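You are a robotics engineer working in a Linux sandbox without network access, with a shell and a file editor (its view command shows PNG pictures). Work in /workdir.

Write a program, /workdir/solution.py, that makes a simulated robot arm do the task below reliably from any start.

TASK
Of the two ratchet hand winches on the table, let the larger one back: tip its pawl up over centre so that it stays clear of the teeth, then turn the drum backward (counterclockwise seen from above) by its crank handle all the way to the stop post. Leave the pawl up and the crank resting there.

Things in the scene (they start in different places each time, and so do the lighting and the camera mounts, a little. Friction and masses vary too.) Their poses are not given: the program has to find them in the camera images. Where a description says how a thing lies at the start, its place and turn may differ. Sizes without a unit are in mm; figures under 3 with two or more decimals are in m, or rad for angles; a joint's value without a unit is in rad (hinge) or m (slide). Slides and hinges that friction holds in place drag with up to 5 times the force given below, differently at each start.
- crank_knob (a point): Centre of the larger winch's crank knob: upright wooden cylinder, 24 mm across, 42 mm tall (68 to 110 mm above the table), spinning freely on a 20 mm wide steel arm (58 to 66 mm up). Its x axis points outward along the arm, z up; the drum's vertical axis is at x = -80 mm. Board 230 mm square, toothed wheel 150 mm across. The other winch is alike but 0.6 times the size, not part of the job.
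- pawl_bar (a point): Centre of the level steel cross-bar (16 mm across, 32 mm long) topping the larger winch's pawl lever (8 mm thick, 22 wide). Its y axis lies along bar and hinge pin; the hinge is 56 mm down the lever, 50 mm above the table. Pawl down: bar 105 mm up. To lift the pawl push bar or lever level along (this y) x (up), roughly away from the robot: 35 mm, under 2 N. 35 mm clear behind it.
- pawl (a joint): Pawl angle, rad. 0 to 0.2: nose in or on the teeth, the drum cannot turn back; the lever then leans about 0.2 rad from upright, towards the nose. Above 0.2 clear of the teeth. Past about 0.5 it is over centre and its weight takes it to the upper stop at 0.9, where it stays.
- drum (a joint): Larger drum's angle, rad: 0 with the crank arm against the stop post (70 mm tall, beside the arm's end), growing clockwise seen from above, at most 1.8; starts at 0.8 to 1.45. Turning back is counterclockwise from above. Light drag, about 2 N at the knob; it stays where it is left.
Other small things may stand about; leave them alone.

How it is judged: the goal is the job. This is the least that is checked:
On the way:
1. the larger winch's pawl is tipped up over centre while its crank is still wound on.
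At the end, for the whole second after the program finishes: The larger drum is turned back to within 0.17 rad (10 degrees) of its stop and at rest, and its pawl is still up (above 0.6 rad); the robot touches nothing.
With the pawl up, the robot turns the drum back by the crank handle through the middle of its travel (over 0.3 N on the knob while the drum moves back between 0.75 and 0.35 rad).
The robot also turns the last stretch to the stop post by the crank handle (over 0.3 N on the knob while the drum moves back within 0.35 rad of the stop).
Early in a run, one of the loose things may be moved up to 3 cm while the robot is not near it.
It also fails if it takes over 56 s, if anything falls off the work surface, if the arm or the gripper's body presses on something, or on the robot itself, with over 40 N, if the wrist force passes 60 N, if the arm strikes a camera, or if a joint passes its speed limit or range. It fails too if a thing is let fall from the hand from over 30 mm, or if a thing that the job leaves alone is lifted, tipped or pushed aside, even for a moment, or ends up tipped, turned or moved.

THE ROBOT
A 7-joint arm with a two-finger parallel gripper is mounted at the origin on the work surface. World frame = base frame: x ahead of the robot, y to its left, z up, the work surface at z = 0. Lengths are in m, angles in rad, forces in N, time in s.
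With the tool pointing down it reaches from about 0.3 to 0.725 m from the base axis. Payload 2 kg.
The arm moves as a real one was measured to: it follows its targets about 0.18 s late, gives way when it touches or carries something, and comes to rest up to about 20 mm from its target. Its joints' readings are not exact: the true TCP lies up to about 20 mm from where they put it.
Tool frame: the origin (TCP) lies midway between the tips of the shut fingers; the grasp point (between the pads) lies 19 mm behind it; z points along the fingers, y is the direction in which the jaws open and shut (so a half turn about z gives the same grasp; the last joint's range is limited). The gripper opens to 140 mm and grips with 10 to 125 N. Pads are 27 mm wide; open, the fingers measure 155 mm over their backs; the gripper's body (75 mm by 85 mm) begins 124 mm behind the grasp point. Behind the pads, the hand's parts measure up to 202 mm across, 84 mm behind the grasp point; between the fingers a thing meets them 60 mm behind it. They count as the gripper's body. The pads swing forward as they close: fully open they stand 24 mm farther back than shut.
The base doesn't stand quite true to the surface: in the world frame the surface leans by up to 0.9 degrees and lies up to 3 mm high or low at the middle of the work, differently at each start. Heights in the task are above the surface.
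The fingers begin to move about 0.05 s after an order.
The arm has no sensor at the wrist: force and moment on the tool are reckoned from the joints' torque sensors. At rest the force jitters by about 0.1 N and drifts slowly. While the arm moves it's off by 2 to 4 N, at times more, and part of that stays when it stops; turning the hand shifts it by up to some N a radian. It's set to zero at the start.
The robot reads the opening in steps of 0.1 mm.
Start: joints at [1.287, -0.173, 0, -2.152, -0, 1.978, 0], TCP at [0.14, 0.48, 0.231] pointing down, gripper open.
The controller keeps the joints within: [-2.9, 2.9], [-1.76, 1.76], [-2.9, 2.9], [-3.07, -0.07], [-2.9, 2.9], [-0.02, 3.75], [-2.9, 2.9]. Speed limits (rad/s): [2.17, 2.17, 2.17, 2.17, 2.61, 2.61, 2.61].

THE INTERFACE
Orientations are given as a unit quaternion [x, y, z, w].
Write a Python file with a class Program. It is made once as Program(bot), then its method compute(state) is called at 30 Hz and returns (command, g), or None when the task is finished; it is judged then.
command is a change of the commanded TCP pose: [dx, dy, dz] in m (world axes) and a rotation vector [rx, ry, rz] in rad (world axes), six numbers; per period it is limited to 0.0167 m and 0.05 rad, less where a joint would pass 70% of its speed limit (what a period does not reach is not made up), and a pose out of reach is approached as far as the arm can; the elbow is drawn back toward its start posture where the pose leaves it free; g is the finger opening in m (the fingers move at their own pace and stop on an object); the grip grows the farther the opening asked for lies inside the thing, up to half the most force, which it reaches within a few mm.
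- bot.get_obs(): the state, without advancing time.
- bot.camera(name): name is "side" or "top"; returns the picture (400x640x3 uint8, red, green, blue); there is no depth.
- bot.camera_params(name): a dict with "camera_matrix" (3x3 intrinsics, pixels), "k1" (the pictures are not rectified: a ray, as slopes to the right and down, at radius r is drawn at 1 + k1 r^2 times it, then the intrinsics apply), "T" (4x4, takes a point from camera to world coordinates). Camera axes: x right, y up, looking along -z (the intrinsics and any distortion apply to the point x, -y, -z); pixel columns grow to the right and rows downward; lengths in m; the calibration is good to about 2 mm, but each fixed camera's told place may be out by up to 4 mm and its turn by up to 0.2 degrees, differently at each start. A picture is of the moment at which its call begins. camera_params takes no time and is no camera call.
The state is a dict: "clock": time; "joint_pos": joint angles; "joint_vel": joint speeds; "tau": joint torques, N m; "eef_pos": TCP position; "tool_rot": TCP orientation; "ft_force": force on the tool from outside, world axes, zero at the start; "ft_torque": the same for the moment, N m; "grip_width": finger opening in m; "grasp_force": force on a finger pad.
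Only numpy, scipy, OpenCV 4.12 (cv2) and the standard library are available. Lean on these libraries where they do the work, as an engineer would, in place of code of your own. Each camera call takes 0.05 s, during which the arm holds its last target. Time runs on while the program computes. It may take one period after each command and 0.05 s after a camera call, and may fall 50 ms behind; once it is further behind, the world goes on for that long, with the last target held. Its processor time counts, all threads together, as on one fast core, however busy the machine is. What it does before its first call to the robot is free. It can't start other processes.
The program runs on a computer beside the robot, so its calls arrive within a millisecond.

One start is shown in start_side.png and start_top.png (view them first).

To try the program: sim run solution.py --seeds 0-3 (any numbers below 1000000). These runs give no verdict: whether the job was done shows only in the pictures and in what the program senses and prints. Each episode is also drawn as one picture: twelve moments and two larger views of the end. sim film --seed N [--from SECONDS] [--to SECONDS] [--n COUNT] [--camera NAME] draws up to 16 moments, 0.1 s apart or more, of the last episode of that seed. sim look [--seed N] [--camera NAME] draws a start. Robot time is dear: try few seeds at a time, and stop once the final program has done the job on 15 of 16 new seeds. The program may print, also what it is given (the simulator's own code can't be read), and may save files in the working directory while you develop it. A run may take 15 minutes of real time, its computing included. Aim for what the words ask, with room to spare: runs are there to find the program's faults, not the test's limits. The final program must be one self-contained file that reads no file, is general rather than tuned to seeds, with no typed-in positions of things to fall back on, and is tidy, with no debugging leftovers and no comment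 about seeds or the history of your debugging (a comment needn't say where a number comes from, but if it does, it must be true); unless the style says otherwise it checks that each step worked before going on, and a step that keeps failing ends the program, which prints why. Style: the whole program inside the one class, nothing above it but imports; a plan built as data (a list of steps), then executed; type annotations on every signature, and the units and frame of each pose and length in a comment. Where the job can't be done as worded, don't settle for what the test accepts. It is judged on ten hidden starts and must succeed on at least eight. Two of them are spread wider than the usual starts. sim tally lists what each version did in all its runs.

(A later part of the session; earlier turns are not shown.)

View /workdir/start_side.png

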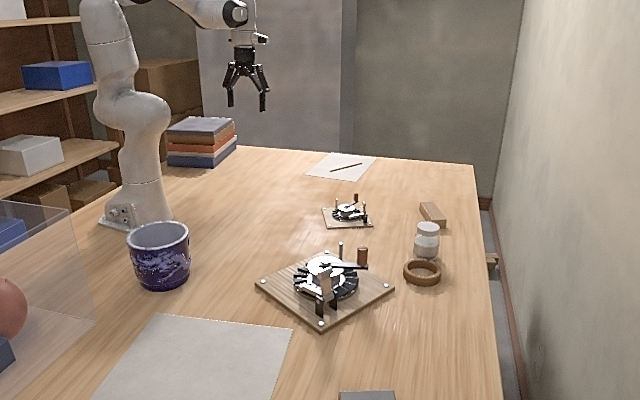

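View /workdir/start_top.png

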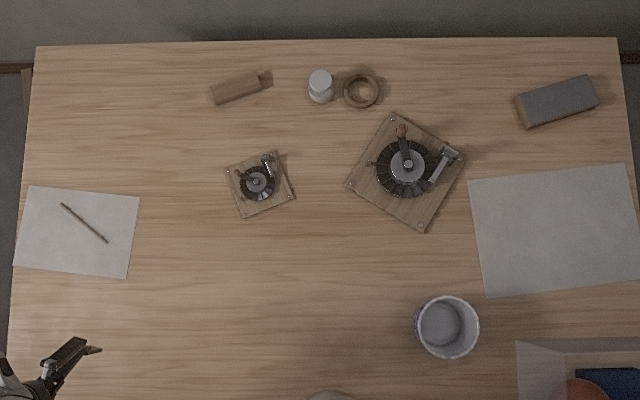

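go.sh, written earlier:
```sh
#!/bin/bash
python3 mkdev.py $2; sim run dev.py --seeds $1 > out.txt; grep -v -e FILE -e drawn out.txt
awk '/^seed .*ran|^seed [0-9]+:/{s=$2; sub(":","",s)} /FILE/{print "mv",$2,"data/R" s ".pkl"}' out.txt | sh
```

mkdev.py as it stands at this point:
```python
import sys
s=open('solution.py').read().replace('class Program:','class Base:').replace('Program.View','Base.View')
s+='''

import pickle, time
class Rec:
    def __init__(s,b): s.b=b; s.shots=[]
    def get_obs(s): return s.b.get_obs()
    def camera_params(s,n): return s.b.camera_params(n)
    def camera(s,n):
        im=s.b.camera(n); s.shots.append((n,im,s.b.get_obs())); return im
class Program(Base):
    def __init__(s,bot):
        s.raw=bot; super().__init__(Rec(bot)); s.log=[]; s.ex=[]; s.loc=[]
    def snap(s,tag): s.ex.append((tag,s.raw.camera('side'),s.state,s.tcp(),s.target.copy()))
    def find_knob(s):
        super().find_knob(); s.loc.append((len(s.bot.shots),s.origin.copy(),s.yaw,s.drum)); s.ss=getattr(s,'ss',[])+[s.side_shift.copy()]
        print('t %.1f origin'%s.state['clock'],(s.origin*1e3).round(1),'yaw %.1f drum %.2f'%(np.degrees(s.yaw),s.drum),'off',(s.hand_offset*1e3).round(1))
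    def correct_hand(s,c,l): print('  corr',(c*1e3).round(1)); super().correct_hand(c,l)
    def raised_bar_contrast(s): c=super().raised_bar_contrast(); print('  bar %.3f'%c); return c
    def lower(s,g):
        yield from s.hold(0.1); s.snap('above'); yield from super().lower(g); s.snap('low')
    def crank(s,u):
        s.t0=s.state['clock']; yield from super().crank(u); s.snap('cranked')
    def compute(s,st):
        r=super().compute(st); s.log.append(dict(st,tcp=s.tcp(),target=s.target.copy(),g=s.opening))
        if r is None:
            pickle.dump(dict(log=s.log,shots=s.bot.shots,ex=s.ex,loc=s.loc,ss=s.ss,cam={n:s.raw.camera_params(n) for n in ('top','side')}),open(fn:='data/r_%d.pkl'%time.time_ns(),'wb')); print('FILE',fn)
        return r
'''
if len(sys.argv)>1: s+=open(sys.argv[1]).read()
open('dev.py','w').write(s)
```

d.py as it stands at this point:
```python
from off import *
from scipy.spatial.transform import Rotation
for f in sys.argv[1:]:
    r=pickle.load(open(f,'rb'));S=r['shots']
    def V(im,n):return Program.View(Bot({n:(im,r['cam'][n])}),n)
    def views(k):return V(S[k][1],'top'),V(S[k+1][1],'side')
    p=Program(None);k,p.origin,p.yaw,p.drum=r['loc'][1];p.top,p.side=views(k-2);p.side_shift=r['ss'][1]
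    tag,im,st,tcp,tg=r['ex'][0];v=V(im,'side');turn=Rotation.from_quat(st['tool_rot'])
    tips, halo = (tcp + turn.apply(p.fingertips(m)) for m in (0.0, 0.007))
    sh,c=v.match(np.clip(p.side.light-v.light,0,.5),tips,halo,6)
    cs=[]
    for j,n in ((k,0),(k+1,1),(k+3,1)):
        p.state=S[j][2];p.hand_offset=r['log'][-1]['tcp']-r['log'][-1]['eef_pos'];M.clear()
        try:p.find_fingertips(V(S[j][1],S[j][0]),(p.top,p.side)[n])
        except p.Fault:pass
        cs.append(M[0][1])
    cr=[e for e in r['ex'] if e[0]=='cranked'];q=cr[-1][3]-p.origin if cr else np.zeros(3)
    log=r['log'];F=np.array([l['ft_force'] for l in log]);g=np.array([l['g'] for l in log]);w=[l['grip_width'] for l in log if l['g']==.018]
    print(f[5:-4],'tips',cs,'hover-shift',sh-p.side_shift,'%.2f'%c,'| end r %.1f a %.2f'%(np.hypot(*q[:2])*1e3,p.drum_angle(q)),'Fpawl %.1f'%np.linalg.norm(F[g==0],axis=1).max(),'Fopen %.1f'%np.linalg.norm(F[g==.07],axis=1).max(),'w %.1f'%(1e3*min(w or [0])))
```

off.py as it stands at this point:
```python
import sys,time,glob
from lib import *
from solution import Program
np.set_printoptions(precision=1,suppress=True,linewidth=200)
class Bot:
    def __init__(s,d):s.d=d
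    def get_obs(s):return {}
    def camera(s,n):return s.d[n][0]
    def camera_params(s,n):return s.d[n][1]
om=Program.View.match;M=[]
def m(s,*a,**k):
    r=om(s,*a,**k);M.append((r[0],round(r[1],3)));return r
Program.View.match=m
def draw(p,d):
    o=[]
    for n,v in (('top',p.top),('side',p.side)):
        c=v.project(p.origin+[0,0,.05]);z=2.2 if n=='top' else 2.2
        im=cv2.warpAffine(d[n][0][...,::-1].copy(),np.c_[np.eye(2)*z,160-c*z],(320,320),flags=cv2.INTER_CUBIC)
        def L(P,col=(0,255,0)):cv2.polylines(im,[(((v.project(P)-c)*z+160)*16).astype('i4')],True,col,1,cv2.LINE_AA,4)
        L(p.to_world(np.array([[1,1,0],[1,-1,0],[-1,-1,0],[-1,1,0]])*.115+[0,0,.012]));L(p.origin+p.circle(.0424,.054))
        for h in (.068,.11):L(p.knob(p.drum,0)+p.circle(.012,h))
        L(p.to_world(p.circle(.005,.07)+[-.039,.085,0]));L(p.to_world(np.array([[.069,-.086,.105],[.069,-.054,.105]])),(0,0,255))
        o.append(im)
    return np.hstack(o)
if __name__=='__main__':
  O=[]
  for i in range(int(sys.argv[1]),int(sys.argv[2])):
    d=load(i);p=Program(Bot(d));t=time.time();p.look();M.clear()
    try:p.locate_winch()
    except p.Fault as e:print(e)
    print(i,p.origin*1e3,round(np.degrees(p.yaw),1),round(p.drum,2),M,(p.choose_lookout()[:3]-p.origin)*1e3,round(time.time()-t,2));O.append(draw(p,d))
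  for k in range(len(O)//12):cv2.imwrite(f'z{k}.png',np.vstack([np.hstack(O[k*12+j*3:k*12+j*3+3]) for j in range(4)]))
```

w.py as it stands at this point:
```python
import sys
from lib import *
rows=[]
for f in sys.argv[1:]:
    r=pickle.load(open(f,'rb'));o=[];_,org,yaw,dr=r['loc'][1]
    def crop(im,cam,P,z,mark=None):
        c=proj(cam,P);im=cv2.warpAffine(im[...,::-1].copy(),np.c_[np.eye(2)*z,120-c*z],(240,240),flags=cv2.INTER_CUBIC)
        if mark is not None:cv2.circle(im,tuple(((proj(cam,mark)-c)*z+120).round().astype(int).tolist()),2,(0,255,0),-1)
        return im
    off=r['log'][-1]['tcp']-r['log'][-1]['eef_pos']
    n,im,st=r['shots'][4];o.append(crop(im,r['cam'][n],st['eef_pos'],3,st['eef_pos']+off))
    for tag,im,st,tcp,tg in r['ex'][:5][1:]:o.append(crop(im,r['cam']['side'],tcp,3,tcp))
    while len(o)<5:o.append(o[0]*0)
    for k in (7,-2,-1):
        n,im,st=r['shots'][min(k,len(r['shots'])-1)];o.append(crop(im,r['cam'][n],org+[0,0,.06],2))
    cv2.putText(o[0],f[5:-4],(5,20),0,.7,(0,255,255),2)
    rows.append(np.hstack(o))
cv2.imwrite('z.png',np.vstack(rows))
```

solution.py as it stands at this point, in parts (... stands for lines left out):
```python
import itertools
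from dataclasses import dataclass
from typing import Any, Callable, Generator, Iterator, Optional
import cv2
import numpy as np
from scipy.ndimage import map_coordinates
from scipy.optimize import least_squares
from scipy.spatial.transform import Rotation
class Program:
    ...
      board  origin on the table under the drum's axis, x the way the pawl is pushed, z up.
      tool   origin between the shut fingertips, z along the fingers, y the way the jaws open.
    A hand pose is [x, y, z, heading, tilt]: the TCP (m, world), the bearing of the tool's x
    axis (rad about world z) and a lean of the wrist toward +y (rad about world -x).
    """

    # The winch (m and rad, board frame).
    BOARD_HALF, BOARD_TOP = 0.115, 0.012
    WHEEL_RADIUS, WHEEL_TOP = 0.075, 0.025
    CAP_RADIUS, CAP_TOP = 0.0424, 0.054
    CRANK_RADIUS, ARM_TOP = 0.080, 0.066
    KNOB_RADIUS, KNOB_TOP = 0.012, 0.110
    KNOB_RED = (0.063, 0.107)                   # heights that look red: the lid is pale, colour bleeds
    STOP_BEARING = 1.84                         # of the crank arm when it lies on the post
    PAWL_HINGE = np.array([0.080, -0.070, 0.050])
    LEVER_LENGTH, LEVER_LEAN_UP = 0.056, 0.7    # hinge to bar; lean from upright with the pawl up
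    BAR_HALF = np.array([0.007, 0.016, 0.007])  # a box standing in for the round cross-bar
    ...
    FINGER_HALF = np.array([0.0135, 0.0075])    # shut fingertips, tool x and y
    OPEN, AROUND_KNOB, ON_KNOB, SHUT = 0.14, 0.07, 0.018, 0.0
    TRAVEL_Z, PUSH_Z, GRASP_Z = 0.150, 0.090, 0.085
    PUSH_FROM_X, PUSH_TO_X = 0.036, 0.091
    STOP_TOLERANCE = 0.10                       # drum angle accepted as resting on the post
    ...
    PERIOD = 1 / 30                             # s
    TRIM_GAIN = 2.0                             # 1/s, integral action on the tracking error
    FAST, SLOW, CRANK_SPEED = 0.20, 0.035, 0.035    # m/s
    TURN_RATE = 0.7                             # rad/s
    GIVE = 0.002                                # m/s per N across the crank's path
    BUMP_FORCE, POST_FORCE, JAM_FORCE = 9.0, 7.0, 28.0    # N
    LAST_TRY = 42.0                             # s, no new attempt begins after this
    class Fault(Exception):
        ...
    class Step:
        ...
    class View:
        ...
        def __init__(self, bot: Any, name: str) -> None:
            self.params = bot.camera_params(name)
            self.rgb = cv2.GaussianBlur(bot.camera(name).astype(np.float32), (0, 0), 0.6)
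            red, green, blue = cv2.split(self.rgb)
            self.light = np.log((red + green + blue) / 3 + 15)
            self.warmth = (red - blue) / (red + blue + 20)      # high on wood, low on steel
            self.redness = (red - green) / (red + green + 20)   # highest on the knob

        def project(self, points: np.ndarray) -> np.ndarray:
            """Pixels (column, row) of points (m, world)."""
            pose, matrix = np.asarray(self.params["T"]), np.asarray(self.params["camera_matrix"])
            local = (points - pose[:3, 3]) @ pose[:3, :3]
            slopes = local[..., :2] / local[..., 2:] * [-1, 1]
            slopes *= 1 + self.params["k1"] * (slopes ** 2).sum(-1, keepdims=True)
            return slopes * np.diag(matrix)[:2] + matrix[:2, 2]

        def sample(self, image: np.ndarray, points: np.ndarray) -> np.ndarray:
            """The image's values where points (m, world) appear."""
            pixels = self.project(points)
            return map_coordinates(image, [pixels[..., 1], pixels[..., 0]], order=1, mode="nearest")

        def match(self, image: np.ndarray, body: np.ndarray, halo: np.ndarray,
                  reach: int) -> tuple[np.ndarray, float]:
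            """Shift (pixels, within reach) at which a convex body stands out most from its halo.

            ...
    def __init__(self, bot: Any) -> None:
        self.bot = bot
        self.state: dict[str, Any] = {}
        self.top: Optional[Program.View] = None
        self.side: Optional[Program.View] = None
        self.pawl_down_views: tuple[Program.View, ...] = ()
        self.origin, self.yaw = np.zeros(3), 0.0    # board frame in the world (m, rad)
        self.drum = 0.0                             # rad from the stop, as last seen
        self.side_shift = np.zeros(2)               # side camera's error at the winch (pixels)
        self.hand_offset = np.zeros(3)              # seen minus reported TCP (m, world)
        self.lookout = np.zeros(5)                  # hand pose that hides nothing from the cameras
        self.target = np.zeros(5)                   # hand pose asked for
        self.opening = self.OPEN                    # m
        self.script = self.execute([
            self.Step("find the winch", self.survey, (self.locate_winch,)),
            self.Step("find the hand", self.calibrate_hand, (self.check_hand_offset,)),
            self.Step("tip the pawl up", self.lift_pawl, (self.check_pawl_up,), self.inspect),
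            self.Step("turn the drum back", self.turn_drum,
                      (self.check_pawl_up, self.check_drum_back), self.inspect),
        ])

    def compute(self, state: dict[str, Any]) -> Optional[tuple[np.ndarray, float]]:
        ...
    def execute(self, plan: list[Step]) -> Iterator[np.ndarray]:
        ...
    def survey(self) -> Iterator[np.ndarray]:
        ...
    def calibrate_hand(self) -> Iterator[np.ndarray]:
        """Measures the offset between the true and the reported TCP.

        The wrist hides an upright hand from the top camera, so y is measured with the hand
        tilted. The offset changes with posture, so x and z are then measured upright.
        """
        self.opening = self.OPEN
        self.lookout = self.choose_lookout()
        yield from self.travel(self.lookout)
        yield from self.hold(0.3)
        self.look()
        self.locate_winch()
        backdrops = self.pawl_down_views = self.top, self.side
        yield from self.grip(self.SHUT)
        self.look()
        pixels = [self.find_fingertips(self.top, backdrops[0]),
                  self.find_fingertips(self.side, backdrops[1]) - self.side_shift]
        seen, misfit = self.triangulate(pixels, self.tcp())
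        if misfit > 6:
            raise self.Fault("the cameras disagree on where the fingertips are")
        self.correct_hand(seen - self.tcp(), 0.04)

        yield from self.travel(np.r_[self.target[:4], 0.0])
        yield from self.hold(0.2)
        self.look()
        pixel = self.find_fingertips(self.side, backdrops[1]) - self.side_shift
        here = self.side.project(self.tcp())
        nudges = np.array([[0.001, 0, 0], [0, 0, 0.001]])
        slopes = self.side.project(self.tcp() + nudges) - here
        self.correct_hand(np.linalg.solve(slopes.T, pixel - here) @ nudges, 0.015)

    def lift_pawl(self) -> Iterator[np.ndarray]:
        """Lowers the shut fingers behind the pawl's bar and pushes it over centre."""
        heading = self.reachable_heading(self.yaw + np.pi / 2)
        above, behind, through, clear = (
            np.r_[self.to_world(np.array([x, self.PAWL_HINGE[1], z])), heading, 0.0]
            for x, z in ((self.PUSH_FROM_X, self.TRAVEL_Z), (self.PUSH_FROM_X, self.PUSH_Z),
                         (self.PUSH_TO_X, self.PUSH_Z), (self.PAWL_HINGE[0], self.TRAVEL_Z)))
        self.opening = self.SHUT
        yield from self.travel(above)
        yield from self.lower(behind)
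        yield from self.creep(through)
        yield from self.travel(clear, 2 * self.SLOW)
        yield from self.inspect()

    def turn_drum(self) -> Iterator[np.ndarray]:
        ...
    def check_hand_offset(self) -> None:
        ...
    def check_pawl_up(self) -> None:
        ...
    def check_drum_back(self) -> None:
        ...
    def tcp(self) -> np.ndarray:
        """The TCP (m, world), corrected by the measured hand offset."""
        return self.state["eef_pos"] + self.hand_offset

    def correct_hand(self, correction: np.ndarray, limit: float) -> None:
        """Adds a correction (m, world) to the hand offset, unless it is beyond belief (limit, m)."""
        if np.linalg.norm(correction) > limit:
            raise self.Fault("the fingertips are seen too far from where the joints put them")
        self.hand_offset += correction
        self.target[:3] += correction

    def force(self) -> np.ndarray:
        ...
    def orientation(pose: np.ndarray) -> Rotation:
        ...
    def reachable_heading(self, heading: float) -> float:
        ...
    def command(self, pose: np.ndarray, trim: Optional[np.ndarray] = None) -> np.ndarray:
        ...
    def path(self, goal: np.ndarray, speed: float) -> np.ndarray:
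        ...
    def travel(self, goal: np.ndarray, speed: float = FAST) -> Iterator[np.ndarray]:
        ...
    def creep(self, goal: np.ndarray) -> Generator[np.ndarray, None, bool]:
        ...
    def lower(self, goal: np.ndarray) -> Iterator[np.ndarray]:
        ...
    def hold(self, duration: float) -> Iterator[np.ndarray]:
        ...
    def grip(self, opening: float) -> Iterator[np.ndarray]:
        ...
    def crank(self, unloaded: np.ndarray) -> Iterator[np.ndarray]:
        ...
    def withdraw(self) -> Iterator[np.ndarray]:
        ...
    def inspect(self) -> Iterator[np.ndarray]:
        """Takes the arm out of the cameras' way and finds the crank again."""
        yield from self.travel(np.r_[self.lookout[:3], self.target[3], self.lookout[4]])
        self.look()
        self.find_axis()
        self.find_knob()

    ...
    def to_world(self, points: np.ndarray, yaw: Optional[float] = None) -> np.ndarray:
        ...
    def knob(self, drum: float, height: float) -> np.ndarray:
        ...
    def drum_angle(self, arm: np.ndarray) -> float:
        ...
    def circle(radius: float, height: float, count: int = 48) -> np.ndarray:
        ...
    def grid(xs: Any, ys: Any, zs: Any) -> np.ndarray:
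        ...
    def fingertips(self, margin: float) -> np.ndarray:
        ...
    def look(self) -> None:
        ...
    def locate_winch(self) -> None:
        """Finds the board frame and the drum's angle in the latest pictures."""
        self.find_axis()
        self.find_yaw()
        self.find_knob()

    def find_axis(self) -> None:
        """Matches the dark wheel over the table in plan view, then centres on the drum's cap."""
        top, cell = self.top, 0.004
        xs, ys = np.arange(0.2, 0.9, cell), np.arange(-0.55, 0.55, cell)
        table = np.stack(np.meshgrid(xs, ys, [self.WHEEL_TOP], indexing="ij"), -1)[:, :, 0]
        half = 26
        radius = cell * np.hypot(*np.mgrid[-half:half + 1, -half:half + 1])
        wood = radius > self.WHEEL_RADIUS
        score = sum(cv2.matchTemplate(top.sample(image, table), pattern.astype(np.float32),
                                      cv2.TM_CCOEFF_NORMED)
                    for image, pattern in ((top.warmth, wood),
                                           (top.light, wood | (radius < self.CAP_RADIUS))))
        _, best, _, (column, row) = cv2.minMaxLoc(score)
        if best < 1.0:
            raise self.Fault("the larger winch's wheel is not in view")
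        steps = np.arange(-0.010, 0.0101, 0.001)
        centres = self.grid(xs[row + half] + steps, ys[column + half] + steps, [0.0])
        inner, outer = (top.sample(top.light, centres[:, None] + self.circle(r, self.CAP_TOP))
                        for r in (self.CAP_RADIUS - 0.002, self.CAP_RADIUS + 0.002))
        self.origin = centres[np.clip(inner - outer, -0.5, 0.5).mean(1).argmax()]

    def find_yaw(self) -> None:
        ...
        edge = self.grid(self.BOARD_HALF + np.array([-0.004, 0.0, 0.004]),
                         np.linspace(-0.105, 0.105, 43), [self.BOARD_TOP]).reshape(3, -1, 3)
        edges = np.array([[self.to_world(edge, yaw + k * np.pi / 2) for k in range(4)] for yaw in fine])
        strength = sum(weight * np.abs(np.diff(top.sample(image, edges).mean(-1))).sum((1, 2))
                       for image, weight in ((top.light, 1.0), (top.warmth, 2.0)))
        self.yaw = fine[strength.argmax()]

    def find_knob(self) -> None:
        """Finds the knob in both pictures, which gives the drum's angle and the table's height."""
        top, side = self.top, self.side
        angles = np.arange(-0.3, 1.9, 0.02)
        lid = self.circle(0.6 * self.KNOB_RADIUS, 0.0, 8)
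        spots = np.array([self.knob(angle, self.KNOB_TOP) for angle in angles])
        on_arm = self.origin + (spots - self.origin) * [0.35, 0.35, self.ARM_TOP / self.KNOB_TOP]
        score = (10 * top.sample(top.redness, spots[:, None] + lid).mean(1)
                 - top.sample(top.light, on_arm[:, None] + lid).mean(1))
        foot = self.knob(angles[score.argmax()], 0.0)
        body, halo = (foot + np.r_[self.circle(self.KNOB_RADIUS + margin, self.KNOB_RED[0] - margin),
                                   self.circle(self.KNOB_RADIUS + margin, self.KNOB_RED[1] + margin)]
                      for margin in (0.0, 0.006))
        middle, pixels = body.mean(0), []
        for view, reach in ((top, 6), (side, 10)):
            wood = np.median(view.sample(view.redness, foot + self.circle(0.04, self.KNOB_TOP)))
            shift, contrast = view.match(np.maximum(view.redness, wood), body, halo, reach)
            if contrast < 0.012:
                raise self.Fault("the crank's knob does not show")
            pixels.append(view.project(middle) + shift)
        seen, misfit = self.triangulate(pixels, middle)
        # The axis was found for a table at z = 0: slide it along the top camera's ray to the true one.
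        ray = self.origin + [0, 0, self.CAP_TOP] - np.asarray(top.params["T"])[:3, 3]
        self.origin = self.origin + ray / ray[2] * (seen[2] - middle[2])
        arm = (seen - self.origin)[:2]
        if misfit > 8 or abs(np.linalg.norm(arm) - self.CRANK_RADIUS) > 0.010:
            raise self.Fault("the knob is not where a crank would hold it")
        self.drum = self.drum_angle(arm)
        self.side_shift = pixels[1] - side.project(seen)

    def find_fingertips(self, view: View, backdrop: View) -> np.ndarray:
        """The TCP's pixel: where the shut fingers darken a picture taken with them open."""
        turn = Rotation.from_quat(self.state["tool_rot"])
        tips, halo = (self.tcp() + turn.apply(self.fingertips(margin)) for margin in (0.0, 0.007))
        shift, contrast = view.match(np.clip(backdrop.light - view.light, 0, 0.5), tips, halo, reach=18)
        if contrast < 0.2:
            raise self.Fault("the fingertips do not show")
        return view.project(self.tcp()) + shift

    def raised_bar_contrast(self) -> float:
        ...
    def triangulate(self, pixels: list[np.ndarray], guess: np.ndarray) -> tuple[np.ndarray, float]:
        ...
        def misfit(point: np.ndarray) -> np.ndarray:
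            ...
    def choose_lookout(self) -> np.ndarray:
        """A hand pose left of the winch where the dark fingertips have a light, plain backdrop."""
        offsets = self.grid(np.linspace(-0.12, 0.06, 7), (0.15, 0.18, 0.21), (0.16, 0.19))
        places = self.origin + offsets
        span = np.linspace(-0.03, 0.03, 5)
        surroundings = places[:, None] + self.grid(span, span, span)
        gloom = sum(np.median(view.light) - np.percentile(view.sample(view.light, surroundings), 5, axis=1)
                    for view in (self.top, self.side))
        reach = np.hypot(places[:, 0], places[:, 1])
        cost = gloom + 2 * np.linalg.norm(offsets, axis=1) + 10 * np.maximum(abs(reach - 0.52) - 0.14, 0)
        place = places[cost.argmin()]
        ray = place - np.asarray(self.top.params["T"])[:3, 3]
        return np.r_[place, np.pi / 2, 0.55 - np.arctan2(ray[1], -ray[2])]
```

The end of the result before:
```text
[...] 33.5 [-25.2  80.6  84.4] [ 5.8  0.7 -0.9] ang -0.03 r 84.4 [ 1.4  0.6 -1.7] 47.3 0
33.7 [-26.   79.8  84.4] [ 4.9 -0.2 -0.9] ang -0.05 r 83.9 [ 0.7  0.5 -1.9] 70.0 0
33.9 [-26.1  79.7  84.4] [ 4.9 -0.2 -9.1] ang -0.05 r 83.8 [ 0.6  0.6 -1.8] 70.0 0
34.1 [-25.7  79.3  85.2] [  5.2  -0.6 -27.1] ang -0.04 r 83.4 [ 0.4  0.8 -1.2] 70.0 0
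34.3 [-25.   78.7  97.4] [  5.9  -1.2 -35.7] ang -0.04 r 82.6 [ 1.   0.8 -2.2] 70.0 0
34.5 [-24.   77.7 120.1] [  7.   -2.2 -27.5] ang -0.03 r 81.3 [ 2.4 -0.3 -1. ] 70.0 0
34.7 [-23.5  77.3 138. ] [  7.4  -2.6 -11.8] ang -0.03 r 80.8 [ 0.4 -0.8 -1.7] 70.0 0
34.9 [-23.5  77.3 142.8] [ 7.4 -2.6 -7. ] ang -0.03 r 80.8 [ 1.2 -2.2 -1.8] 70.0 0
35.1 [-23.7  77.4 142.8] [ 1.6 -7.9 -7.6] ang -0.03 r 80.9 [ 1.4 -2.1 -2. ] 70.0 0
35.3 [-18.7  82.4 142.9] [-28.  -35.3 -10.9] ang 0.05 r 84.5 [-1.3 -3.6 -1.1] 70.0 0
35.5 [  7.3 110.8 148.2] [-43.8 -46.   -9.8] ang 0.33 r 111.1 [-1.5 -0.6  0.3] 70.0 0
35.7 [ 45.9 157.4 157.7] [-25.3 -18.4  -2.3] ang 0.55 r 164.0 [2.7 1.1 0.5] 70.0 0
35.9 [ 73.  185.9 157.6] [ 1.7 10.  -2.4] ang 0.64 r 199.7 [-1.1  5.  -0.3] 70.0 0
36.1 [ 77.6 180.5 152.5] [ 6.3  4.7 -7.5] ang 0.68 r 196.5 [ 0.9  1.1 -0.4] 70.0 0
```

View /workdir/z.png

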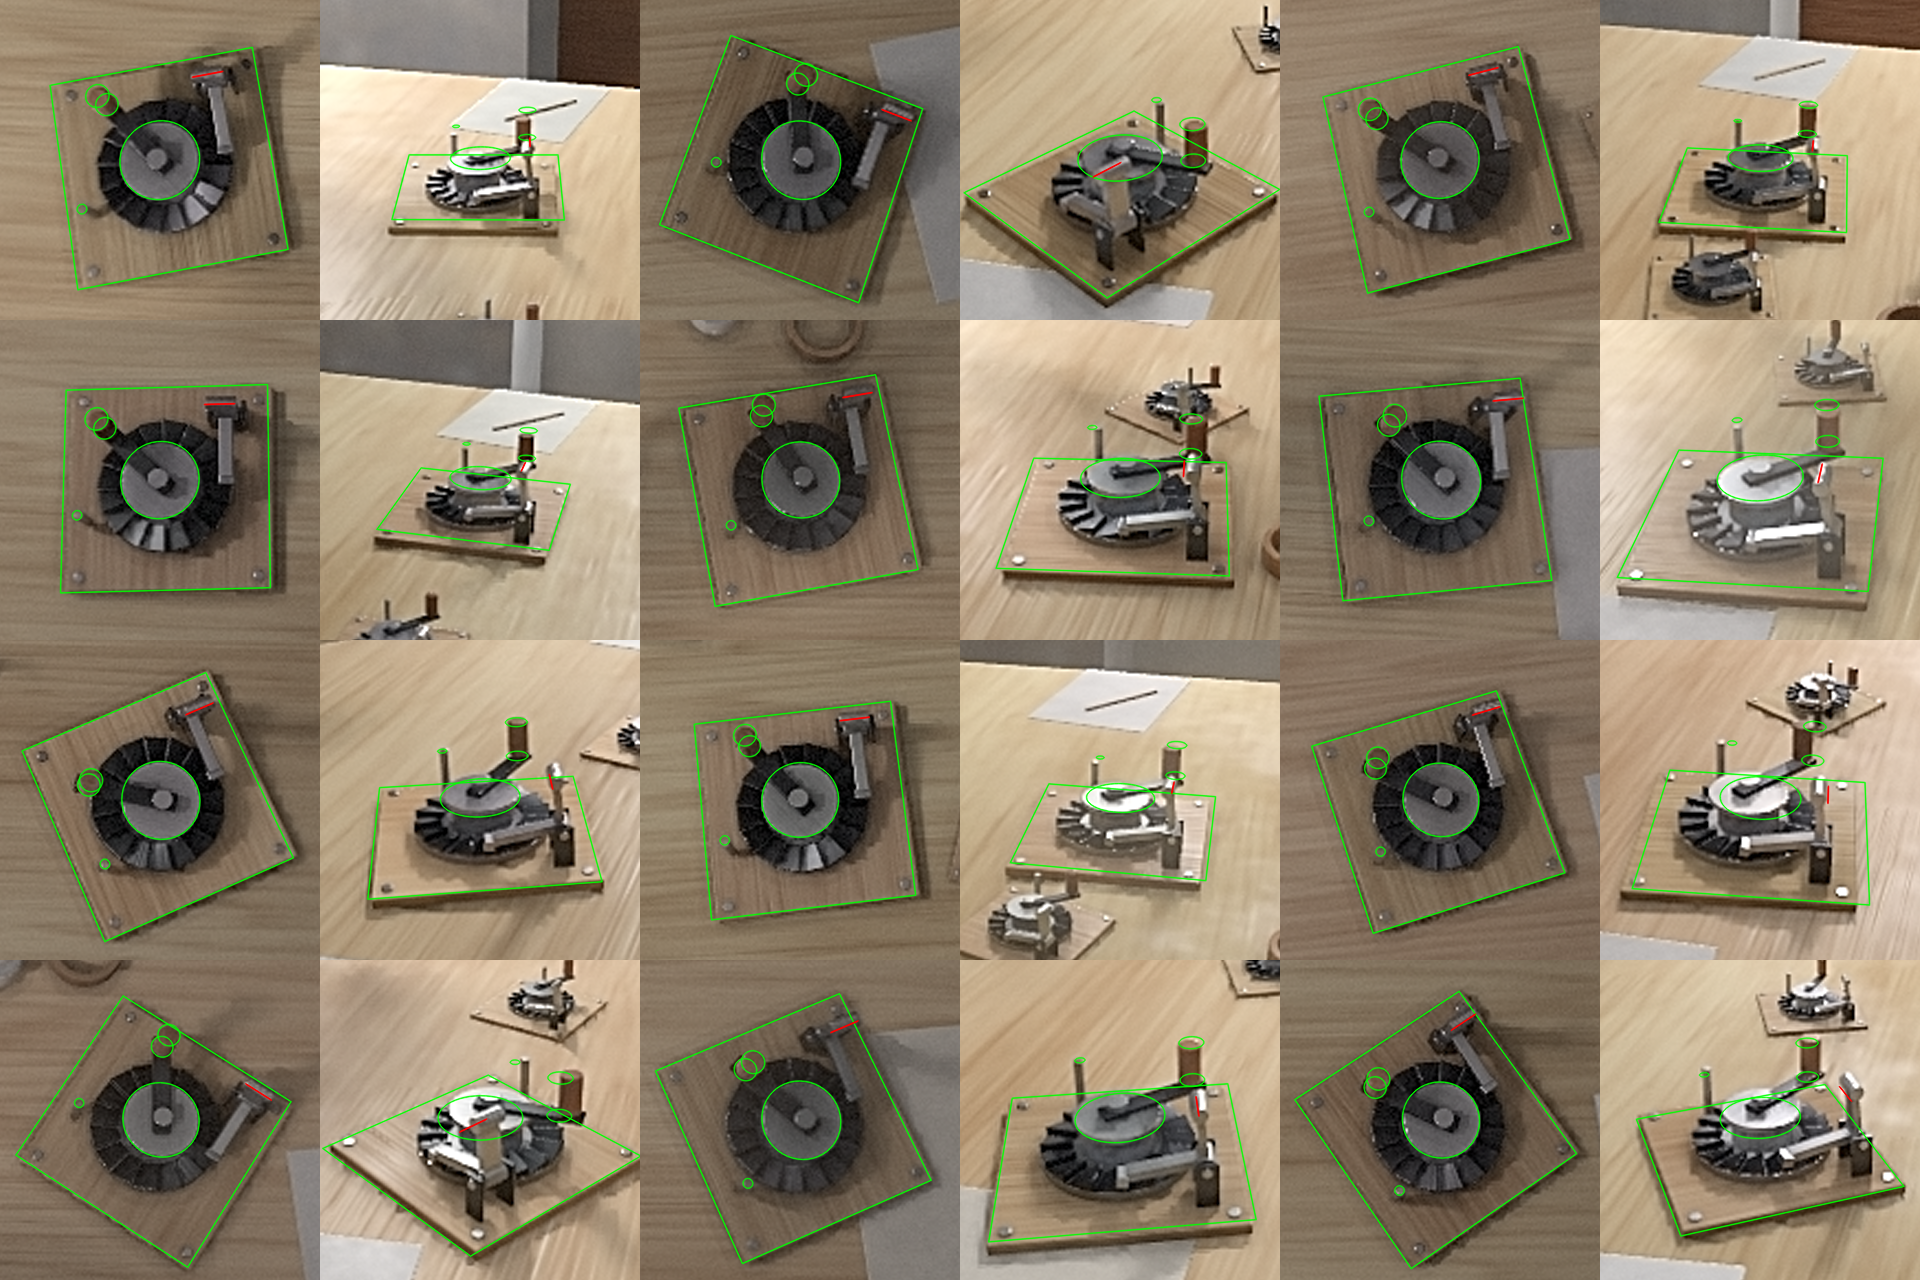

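```bash
cd /workdir; python3 off.py 0 72 | awk '{print}' > old.txt; cp solution.py v1.py; python3 - <<'E'
s=open('solution.py').read()
a=s.index("    def find_knob");b=s.index("    def find_fingertips")
s=s[:a]+'''    def find_crank(self) -> None:
        """Finds the drum's angle from above: the dark arm on the cap, then the red knob."""
        top = self.top
        angles = np.arange(-0.3, 1.9, 0.02)
        lid = self.circle(0.6 * self.KNOB_RADIUS, 0.0, 8)
        spots = np.array([self.knob(angle, self.KNOB_TOP) for angle in angles])
        on_arm = self.origin + (spots - self.origin) * [0.35, 0.35, self.ARM_TOP / self.KNOB_TOP]
        score = (10 * top.sample(top.redness, spots[:, None] + lid).mean(1)
                 - top.sample(top.light, on_arm[:, None] + lid).mean(1))
        rough = angles[score.argmax()]
        middle, shift = self.find_knob(top, rough, reach=6)
        arm = middle + top.displacement(middle, shift, (0, 1)) - self.origin
        if abs(np.linalg.norm(arm[:2]) - self.CRANK_RADIUS) > 0.010:
            raise self.Fault("the knob is not where a crank would hold it")
        self.drum = self.drum_angle(arm)

    def find_knob(self, view: View, drum: float, reach: int) -> tuple[np.ndarray, np.ndarray]:
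        """The knob's middle (m, world) at a drum angle (rad), and how far off it is seen (pixels)."""
        foot, (low, high) = self.knob(drum, 0.0), self.KNOB_RED
        body, halo = (foot + np.r_[self.circle(self.KNOB_RADIUS + margin, low - margin),
                                   self.circle(self.KNOB_RADIUS + margin, high + margin)]
                      for margin in (0.0, 0.006))
        wood = np.median(view.sample(view.redness, foot + self.circle(0.04, self.KNOB_TOP)))
        shift, contrast = view.match(np.maximum(view.redness, wood), body, halo, reach)
        if contrast < 0.010:
            raise self.Fault("the crank's knob does not show")
        return body.mean(0), shift

    def find_height(self) -> None:
        """Finds the table's height from the board's near edges in the side picture.

        The board slides along the top camera's ray, so that it stays put in the top picture.
        """
        side = self.side
        middle, shift = self.find_knob(side, self.drum, reach=10)
        ray = self.origin + [0, 0, self.CAP_TOP] - self.top.place
        slides = np.arange(-0.016, 0.0161, 0.0005)[:, None] * ray / ray[2]
        shifts = (side.project(middle) + shift - side.project(middle + slides)) * [1, 0]
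        edge = self.grid([self.BOARD_HALF], np.linspace(-0.105, 0.105, 43), [self.BOARD_TOP])
        edges = [self.to_world(edge, self.yaw + k * np.pi / 2) for k in range(4)]
        sight = (side.place - self.origin)[:2]
        near = np.concatenate([e for e in edges
                               if (e.mean(0) - self.origin)[:2] @ sight > 0.03 * np.linalg.norm(sight)])
        lit, shaded = (side.sample(side.light, near + slides[:, None] + [0, 0, dz], shifts[:, None])
                       for dz in (0.003, -0.003))
        best = np.clip(lit - shaded, -0.3, 0.3).mean(1).argmax()
        self.origin, self.side_shift = self.origin + slides[best], shifts[best]

'''+s[b:]
s=s.replace('''        """Finds the board frame and the drum's angle in the latest pictures."""
        self.find_axis()
        self.find_yaw()
        self.find_knob()
''','''        """Finds the board frame and the drum's angle in the latest pictures; the pawl is down."""
        self.find_axis()
        self.find_yaw()
        self.find_crank()
        self.find_height()
''')
s=s.replace("""        self.find_axis()
        self.find_knob()
""","""        self.find_axis()
        self.find_crank()
""")
s=s.replace("ys[column + half] + steps, [0.0])","ys[column + half] + steps, [self.origin[2]])")
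s=s.replace('''        def sample(self, image: np.ndarray, points: np.ndarray) -> np.ndarray:
            """The image's values where points (m, world) appear."""
            pixels = self.project(points)
''','''        def displacement(self, point: np.ndarray, shift: np.ndarray, axes: tuple[int, int]) -> np.ndarray:
            """The small move (m, along two world axes) that shifts a point's image by shift (pixels)."""
            nudges = 0.001 * np.eye(3)[list(axes)]
            slopes = self.project(point + nudges) - self.project(point)
            return np.linalg.solve(slopes.T, shift) @ nudges

        def sample(self, image: np.ndarray, points: np.ndarray,
                   shift: np.ndarray | float = 0.0) -> np.ndarray:
            """The image's values where points (m, world) appear, moved by shift (pixels)."""
            pixels = self.project(points) + shift
''')
s=s.replace("""            self.params = bot.camera_params(name)
""","""            params = bot.camera_params(name)
            pose = np.asarray(params["T"])
            self.place, self.axes = pose[:3, 3], pose[:3, :3]   # m; both in the world
            self.matrix, self.k1 = np.asarray(params["camera_matrix"]), params["k1"]
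""")
s=s.replace("""            pose, matrix = np.asarray(self.params["T"]), np.asarray(self.params["camera_matrix"])
            local = (points - pose[:3, 3]) @ pose[:3, :3]
""","""            local = (points - self.place) @ self.axes
""").replace('self.params["k1"]','self.k1').replace("np.diag(matrix)[:2] + matrix[:2, 2]","np.diag(self.matrix)[:2] + self.matrix[:2, 2]").replace('np.asarray(self.top.params["T"])[:3, 3]','self.top.place')
a=s.index("        here = self.side.project");b=s.index("    def lift_pawl")
s=s[:a]+'''        shift = pixel - self.side.project(self.tcp())
        self.correct_hand(self.side.displacement(self.tcp(), shift, (0, 2)), 0.015)

'''+s[b:]
s=s.replace('''        return self.state["eef_pos"] + self.hand_offset
''','''        return self.state["eef_pos"] + self.arm_plane().apply(self.hand_offset)

    def arm_plane(self) -> Rotation:
        """The turn about world z that points x at the hand; the joints' errors turn with it."""
        x, y, _ = self.state["eef_pos"]
        return Rotation.from_euler("z", np.arctan2(y, x))
''')
s=s.replace("self.hand_offset += correction","self.hand_offset += self.arm_plane().inv().apply(correction)").replace("seen minus reported TCP (m, world)","seen minus reported TCP (m, see arm_plane)")
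open('solution.py','w').write(s)
s=open('mkdev.py').read()
s=s.replace("def find_knob(s):\n        super().find_knob();","def find_height(s): super().find_height(); s.note()\n    def inspect(s): yield from super().inspect(); s.note()\n    def note(s):\n        ").replace("         s.loc.append","        s.loc.append").replace("loc=s.loc,","loc=s.loc,off=s.hand_offset,").replace("(s.origin*1e3).round(1)","(s.origin*1e3).round(1).tolist()")
open('mkdev.py','w').write(s)
s=open('d.py').read().replace("r['log'][-1]['tcp']-r['log'][-1]['eef_pos']","r['off']");open('d.py','w').write(s)
E
cat > e.py <<'E'
from off import *
import v1
D=[]
for i in range(72):
    d=load(i);p=Program(Bot(d));p.look();p.locate_winch();z=p.origin[2];p.locate_winch();q=v1.Program(Bot(d));q.look();q.locate_winch()
    D.append((i,z*1e3,p.origin[2]*1e3,q.origin[2]*1e3,(p.drum-q.drum)*100))
D=np.array(D);print(D[:,1:].mean(0),D[:,1:].std(0),np.median(D[:,1]-D[:,3]));k=np.argsort(-abs(D[:,1]-D[:,3]))[:12];print(D[k]);print(D[:,1].min(),D[:,1].max(),abs(D[:,1]-D[:,2]).max())
O=[]
for i in k:
    d=load(i);p=Program(Bot(d));p.look();p.locate_winch();pr=p.side.project;p.side.project=lambda P:pr(P)+p.side_shift;O.append(draw(p,d))
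cv2.imwrite('z.png',np.vstack([np.hstack(O[j*3:j*3+3]) for j in range(4)]))
E
sed -i 's/c=v.project(p.origin+\[0,0,.05\])/c=proj(d[n][1],p.origin+[0,0,.05])/' off.py; python3 e.py
```

View /workdir/z.png

```text
[-3.7 -3.7 -0.2  0.2] [4.4 4.4 4.5 1. ] -3.110624019950686
[[ 57.   -5.   -5.    9.   -1.1]
 [ 44.    3.5   3.   17.3   2.1]
 [ 24.  -16.  -16.5  -2.5   0.4]
 [ 61.  -12.5 -12.   -1.   -1.2]
 [ 22.   -2.5  -2.5   8.2   0.6]
 [ 40.    0.    0.    8.7  -0. ]
 [ 23.   -4.5  -4.5   4.1   1. ]
 [ 65.  -10.  -10.   -3.   -0.4]
 [ 34.   -9.5  -9.5  -3.    1.7]
 [ 42.  -10.  -10.5  -3.7   0.6]
 [ 63.    1.5   1.5   7.5  -0.4]
 [  1.  -10.5 -10.   -4.9   0.6]]
-16.0 5.500000000000019 1.500000000000015
```

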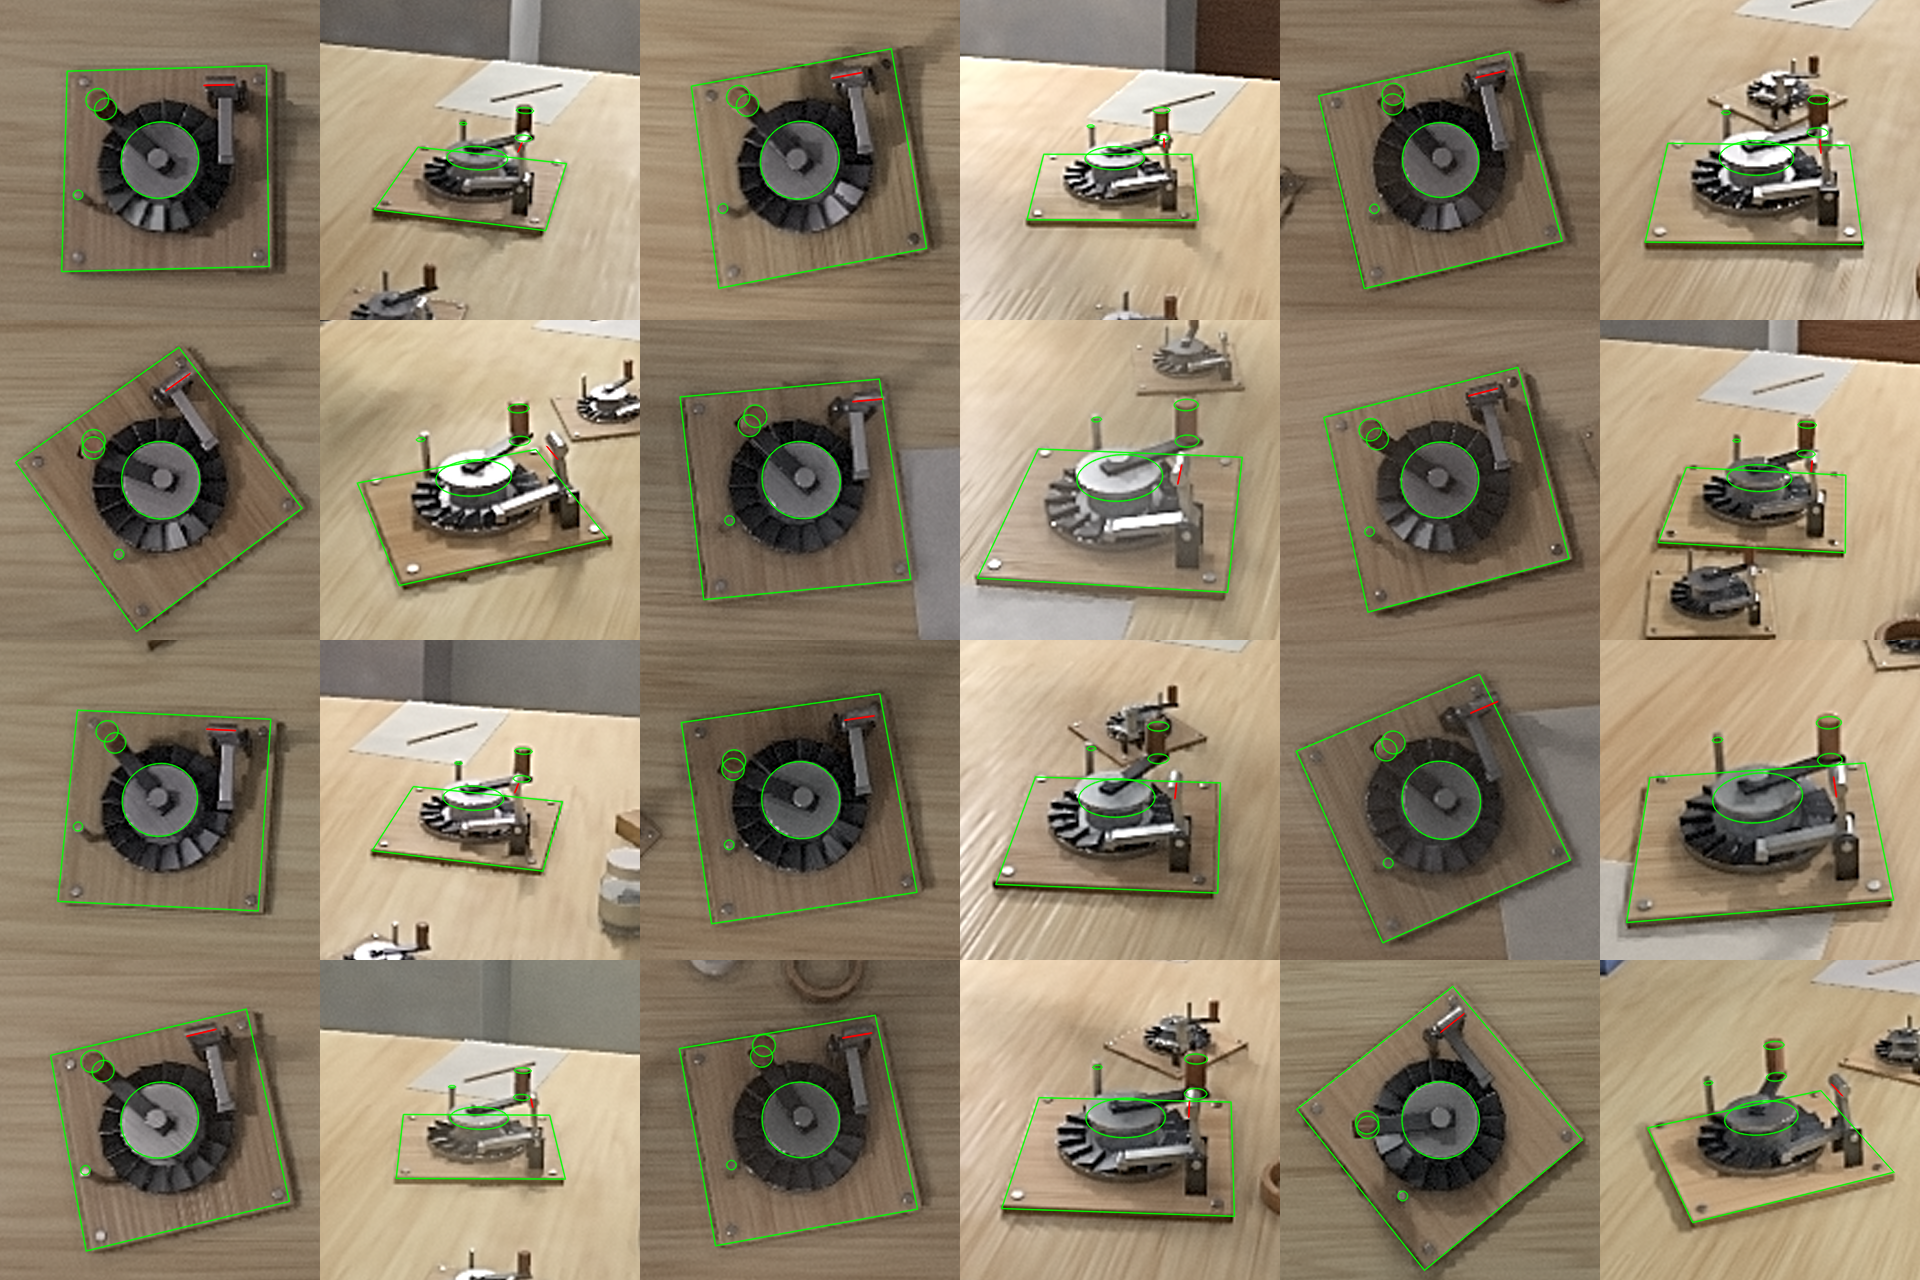

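```bash
cd /workdir; sed -i 's/BOARD_HALF, BOARD_TOP = 0.115, 0.012/BOARD_HALF, BOARD_TOP = 0.115, 0.009/; s/np.clip(lit - shaded, -0.3, 0.3).mean(1)/(lit - shaded).mean(1)/; s/np.arange(-0.016, 0.0161, 0.0005)/np.arange(-0.018, 0.0181, 0.0005)/' solution.py; python3 e.py
python3 - <<'E'
s=open('/workdir/w.py').read().replace("off=r['log'][-1]['tcp']-r['log'][-1]['eef_pos']","e=r['shots'][4][2]['eef_pos'];a=np.arctan2(e[1],e[0]);off=np.array([[np.cos(a),-np.sin(a),0],[np.sin(a),np.cos(a),0],[0,0,1]])@r['off']").replace("(7,-2,-1)","(9,-2,-1)");open('/workdir/w.py','w').write(s)
E
python3 - <<'E'
import sys;sys.path.insert(0,'/workdir')
from off import *
for i in range(72):
    p=Program(Bot(load(i)));p.look();p.locate_winch()
    r=max(np.hypot(*p.knob(p.drum,0)[:2]),np.hypot(*p.to_world(np.array([.091,-.07,0]))[:2]));r0=np.hypot(*p.knob(0,0)[:2])
    if r>.7 or r0<.4:print(i,round(r,3),round(r0,3))
E
./go.sh 18,20,22,34; python3 d.py data/R{18,20,22,34}.pkl; python3 w.py data/R{18,20,22,34}.pkl
```

View /workdir/z.png

```text
[-0.5 -0.6 -0.2  0.3] [4.2 4.4 4.5 1. ] -0.34963942005262694
[[ 44.    6.    6.   17.3  -1.5]
 [ 24.  -11.5 -12.5  -2.5   2. ]
 [ 57.    0.    0.    9.   -0. ]
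 [ 22.    1.    1.    8.2   0. ]
 [ 61.   -7.5  -8.   -1.    0.2]
 [ 41.    4.5   4.5  -1.    0.3]
 [ 55.    4.    5.   -1.4  -0.8]
 [ 62.   -1.   -1.   -5.5   1.8]
 [ 67.   -1.   -0.5  -5.4   0.7]
 [  6.    2.5   2.   -1.8   1. ]
 [ 25.    4.    4.5  -0.3  -0.7]
 [ 29.    1.5   1.5  -2.7  -0.3]]
-11.499999999999993 9.500000000000027 1.5000000000000195
0 0.708 0.68
1 0.567 0.385
4 0.55 0.368
14 0.568 0.384
18 0.72 0.644
23 0.721 0.66
30 0.701 0.534
41 0.703 0.63
49 0.71 0.619
52 0.715 0.583
60 0.719 0.557
61 0.575 0.392
62 0.726 0.58
63 0.707 0.553
70 0.714 0.606
seed 18: ran (32.48 s)
  peaks (forces smoothed over 0.04 s; joint_speed as a share of its limit): {'wrist_N': 15.59, 'joint_speed': 0.54}
  printed:
    t 0.1 origin [623.1, -157.3, 6.5] yaw -27.5 drum 0.88 off [0. 0. 0.]
    t 4.3 origin [623.1, -157.1, 6.0] yaw -27.5 drum 0.88 off [0. 0. 0.]
      corr [-10.4   8.5  -4.9]
      corr [3.3 0.  3.8]
    t 16.8 origin [623.0, -158.0, 6.0] yaw -27.5 drum 0.87 off [-6.4  9.2 -1.1]
      bar 0.236
    t 31.1 origin [623.0, -157.0, 6.0] yaw -27.5 drum -0.01 off [-6.4  9.2 -1.1]
      bar 0.222
    Done: pawl up, drum seen -0.01 rad from its stop.
seed 20: ran (33.47 s, 0.05 s of it while the program computed)
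  peaks (forces smoothed over 0.04 s; joint_speed as a share of its limit): {'wrist_N': 10.76, 'joint_speed': 0.65}
  printed:
    t 0.1 origin [512.9, -266.9, 0.5] yaw 0.5 drum 1.08 off [0. 0. 0.]
    t 4.3 origin [513.1, -267.1, 0.0] yaw -0.5 drum 1.07 off [0. 0. 0.]
      corr [-8.2  2.1 -8. ]
      corr [2.  0.  1.5]
    t 18.3 origin [513.0, -267.0, 0.0] yaw -0.5 drum 1.07 off [-6.4  1.1 -6.5]
      bar 0.214
    t 32.1 origin [513.0, -268.0, 0.0] yaw -0.5 drum 0.01 off [-6.4  1.1 -6.5]
      bar 0.210
    Done: pawl up, drum seen 0.01 rad from its stop.
seed 22: ran (34.38 s, 0.06 s of it while the program computed)
  peaks (forces smoothed over 0.04 s; joint_speed as a share of its limit): {'wrist_N': 11.29, 'joint_speed': 0.6}
  printed:
    t 0.1 origin [524.8, -235.8, 1.0] yaw 8.5 drum 1.15 off [0. 0. 0.]
    t 3.9 origin [525.0, -236.0, 1.0] yaw 8.5 drum 1.16 off [0. 0. 0.]
      corr [-10.3   3.1  -1.1]
      corr [2.8 0.  1.5]
    t 18.3 origin [524.0, -237.0, 1.0] yaw 8.5 drum 1.16 off [-7.9  1.9  0.4]
      bar 0.211
    t 33.0 origin [525.0, -236.0, 1.0] yaw 8.5 drum 0.02 off [-7.9  1.9  0.4]
      bar 0.208
    Done: pawl up, drum seen 0.02 rad from its stop.
seed 34: ran (29.25 s)
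  peaks (forces smoothed over 0.04 s; joint_speed as a share of its limit): {'wrist_N': 9.42, 'joint_speed': 0.49}
  printed:
    t 0.1 origin [520.1, 72.0, -0.5] yaw 3.5 drum 1.45 off [0. 0. 0.]
    t 3.1 origin [520.0, 72.0, -0.5] yaw 3.5 drum 1.45 off [0. 0. 0.]
      corr [-12.8   1.4  -4.4]
      corr [-0.8  0.   0.7]
    t 14.9 origin [520.0, 72.0, -0.5] yaw 3.5 drum 1.45 off [-11.7   6.9  -3.6]
      bar 0.204
    t 27.9 origin [520.0, 72.0, -0.5] yaw 3.5 drum 0.01 off [-11.7   6.9  -3.6]
      bar 0.190
    Done: pawl up, drum seen 0.01 rad from its stop.
4 run
R18 tips [0.349, 0.409, 0.378] hover-shift [0.5 0.5] 0.40 | end r 80.9 a 0.03 Fpawl 4.5 Fopen 13.3 w 20.8
R20 tips [0.339, 0.397, 0.384] hover-shift [ 3.  -0.2] 0.38 | end r 84.1 a -0.01 Fpawl 5.9 Fopen 10.7 w 20.8
R22 tips [0.318, 0.398, 0.386] hover-shift [2.  0.5] 0.38 | end r 81.4 a 0.01 Fpawl 4.7 Fopen 11.3 w 21.0
R34 tips [0.309, 0.385, 0.371] hover-shift [0.8 0. ] 0.36 | end r 82.5 a 0.01 Fpawl 4.0 Fopen 13.4 w 20.6
```

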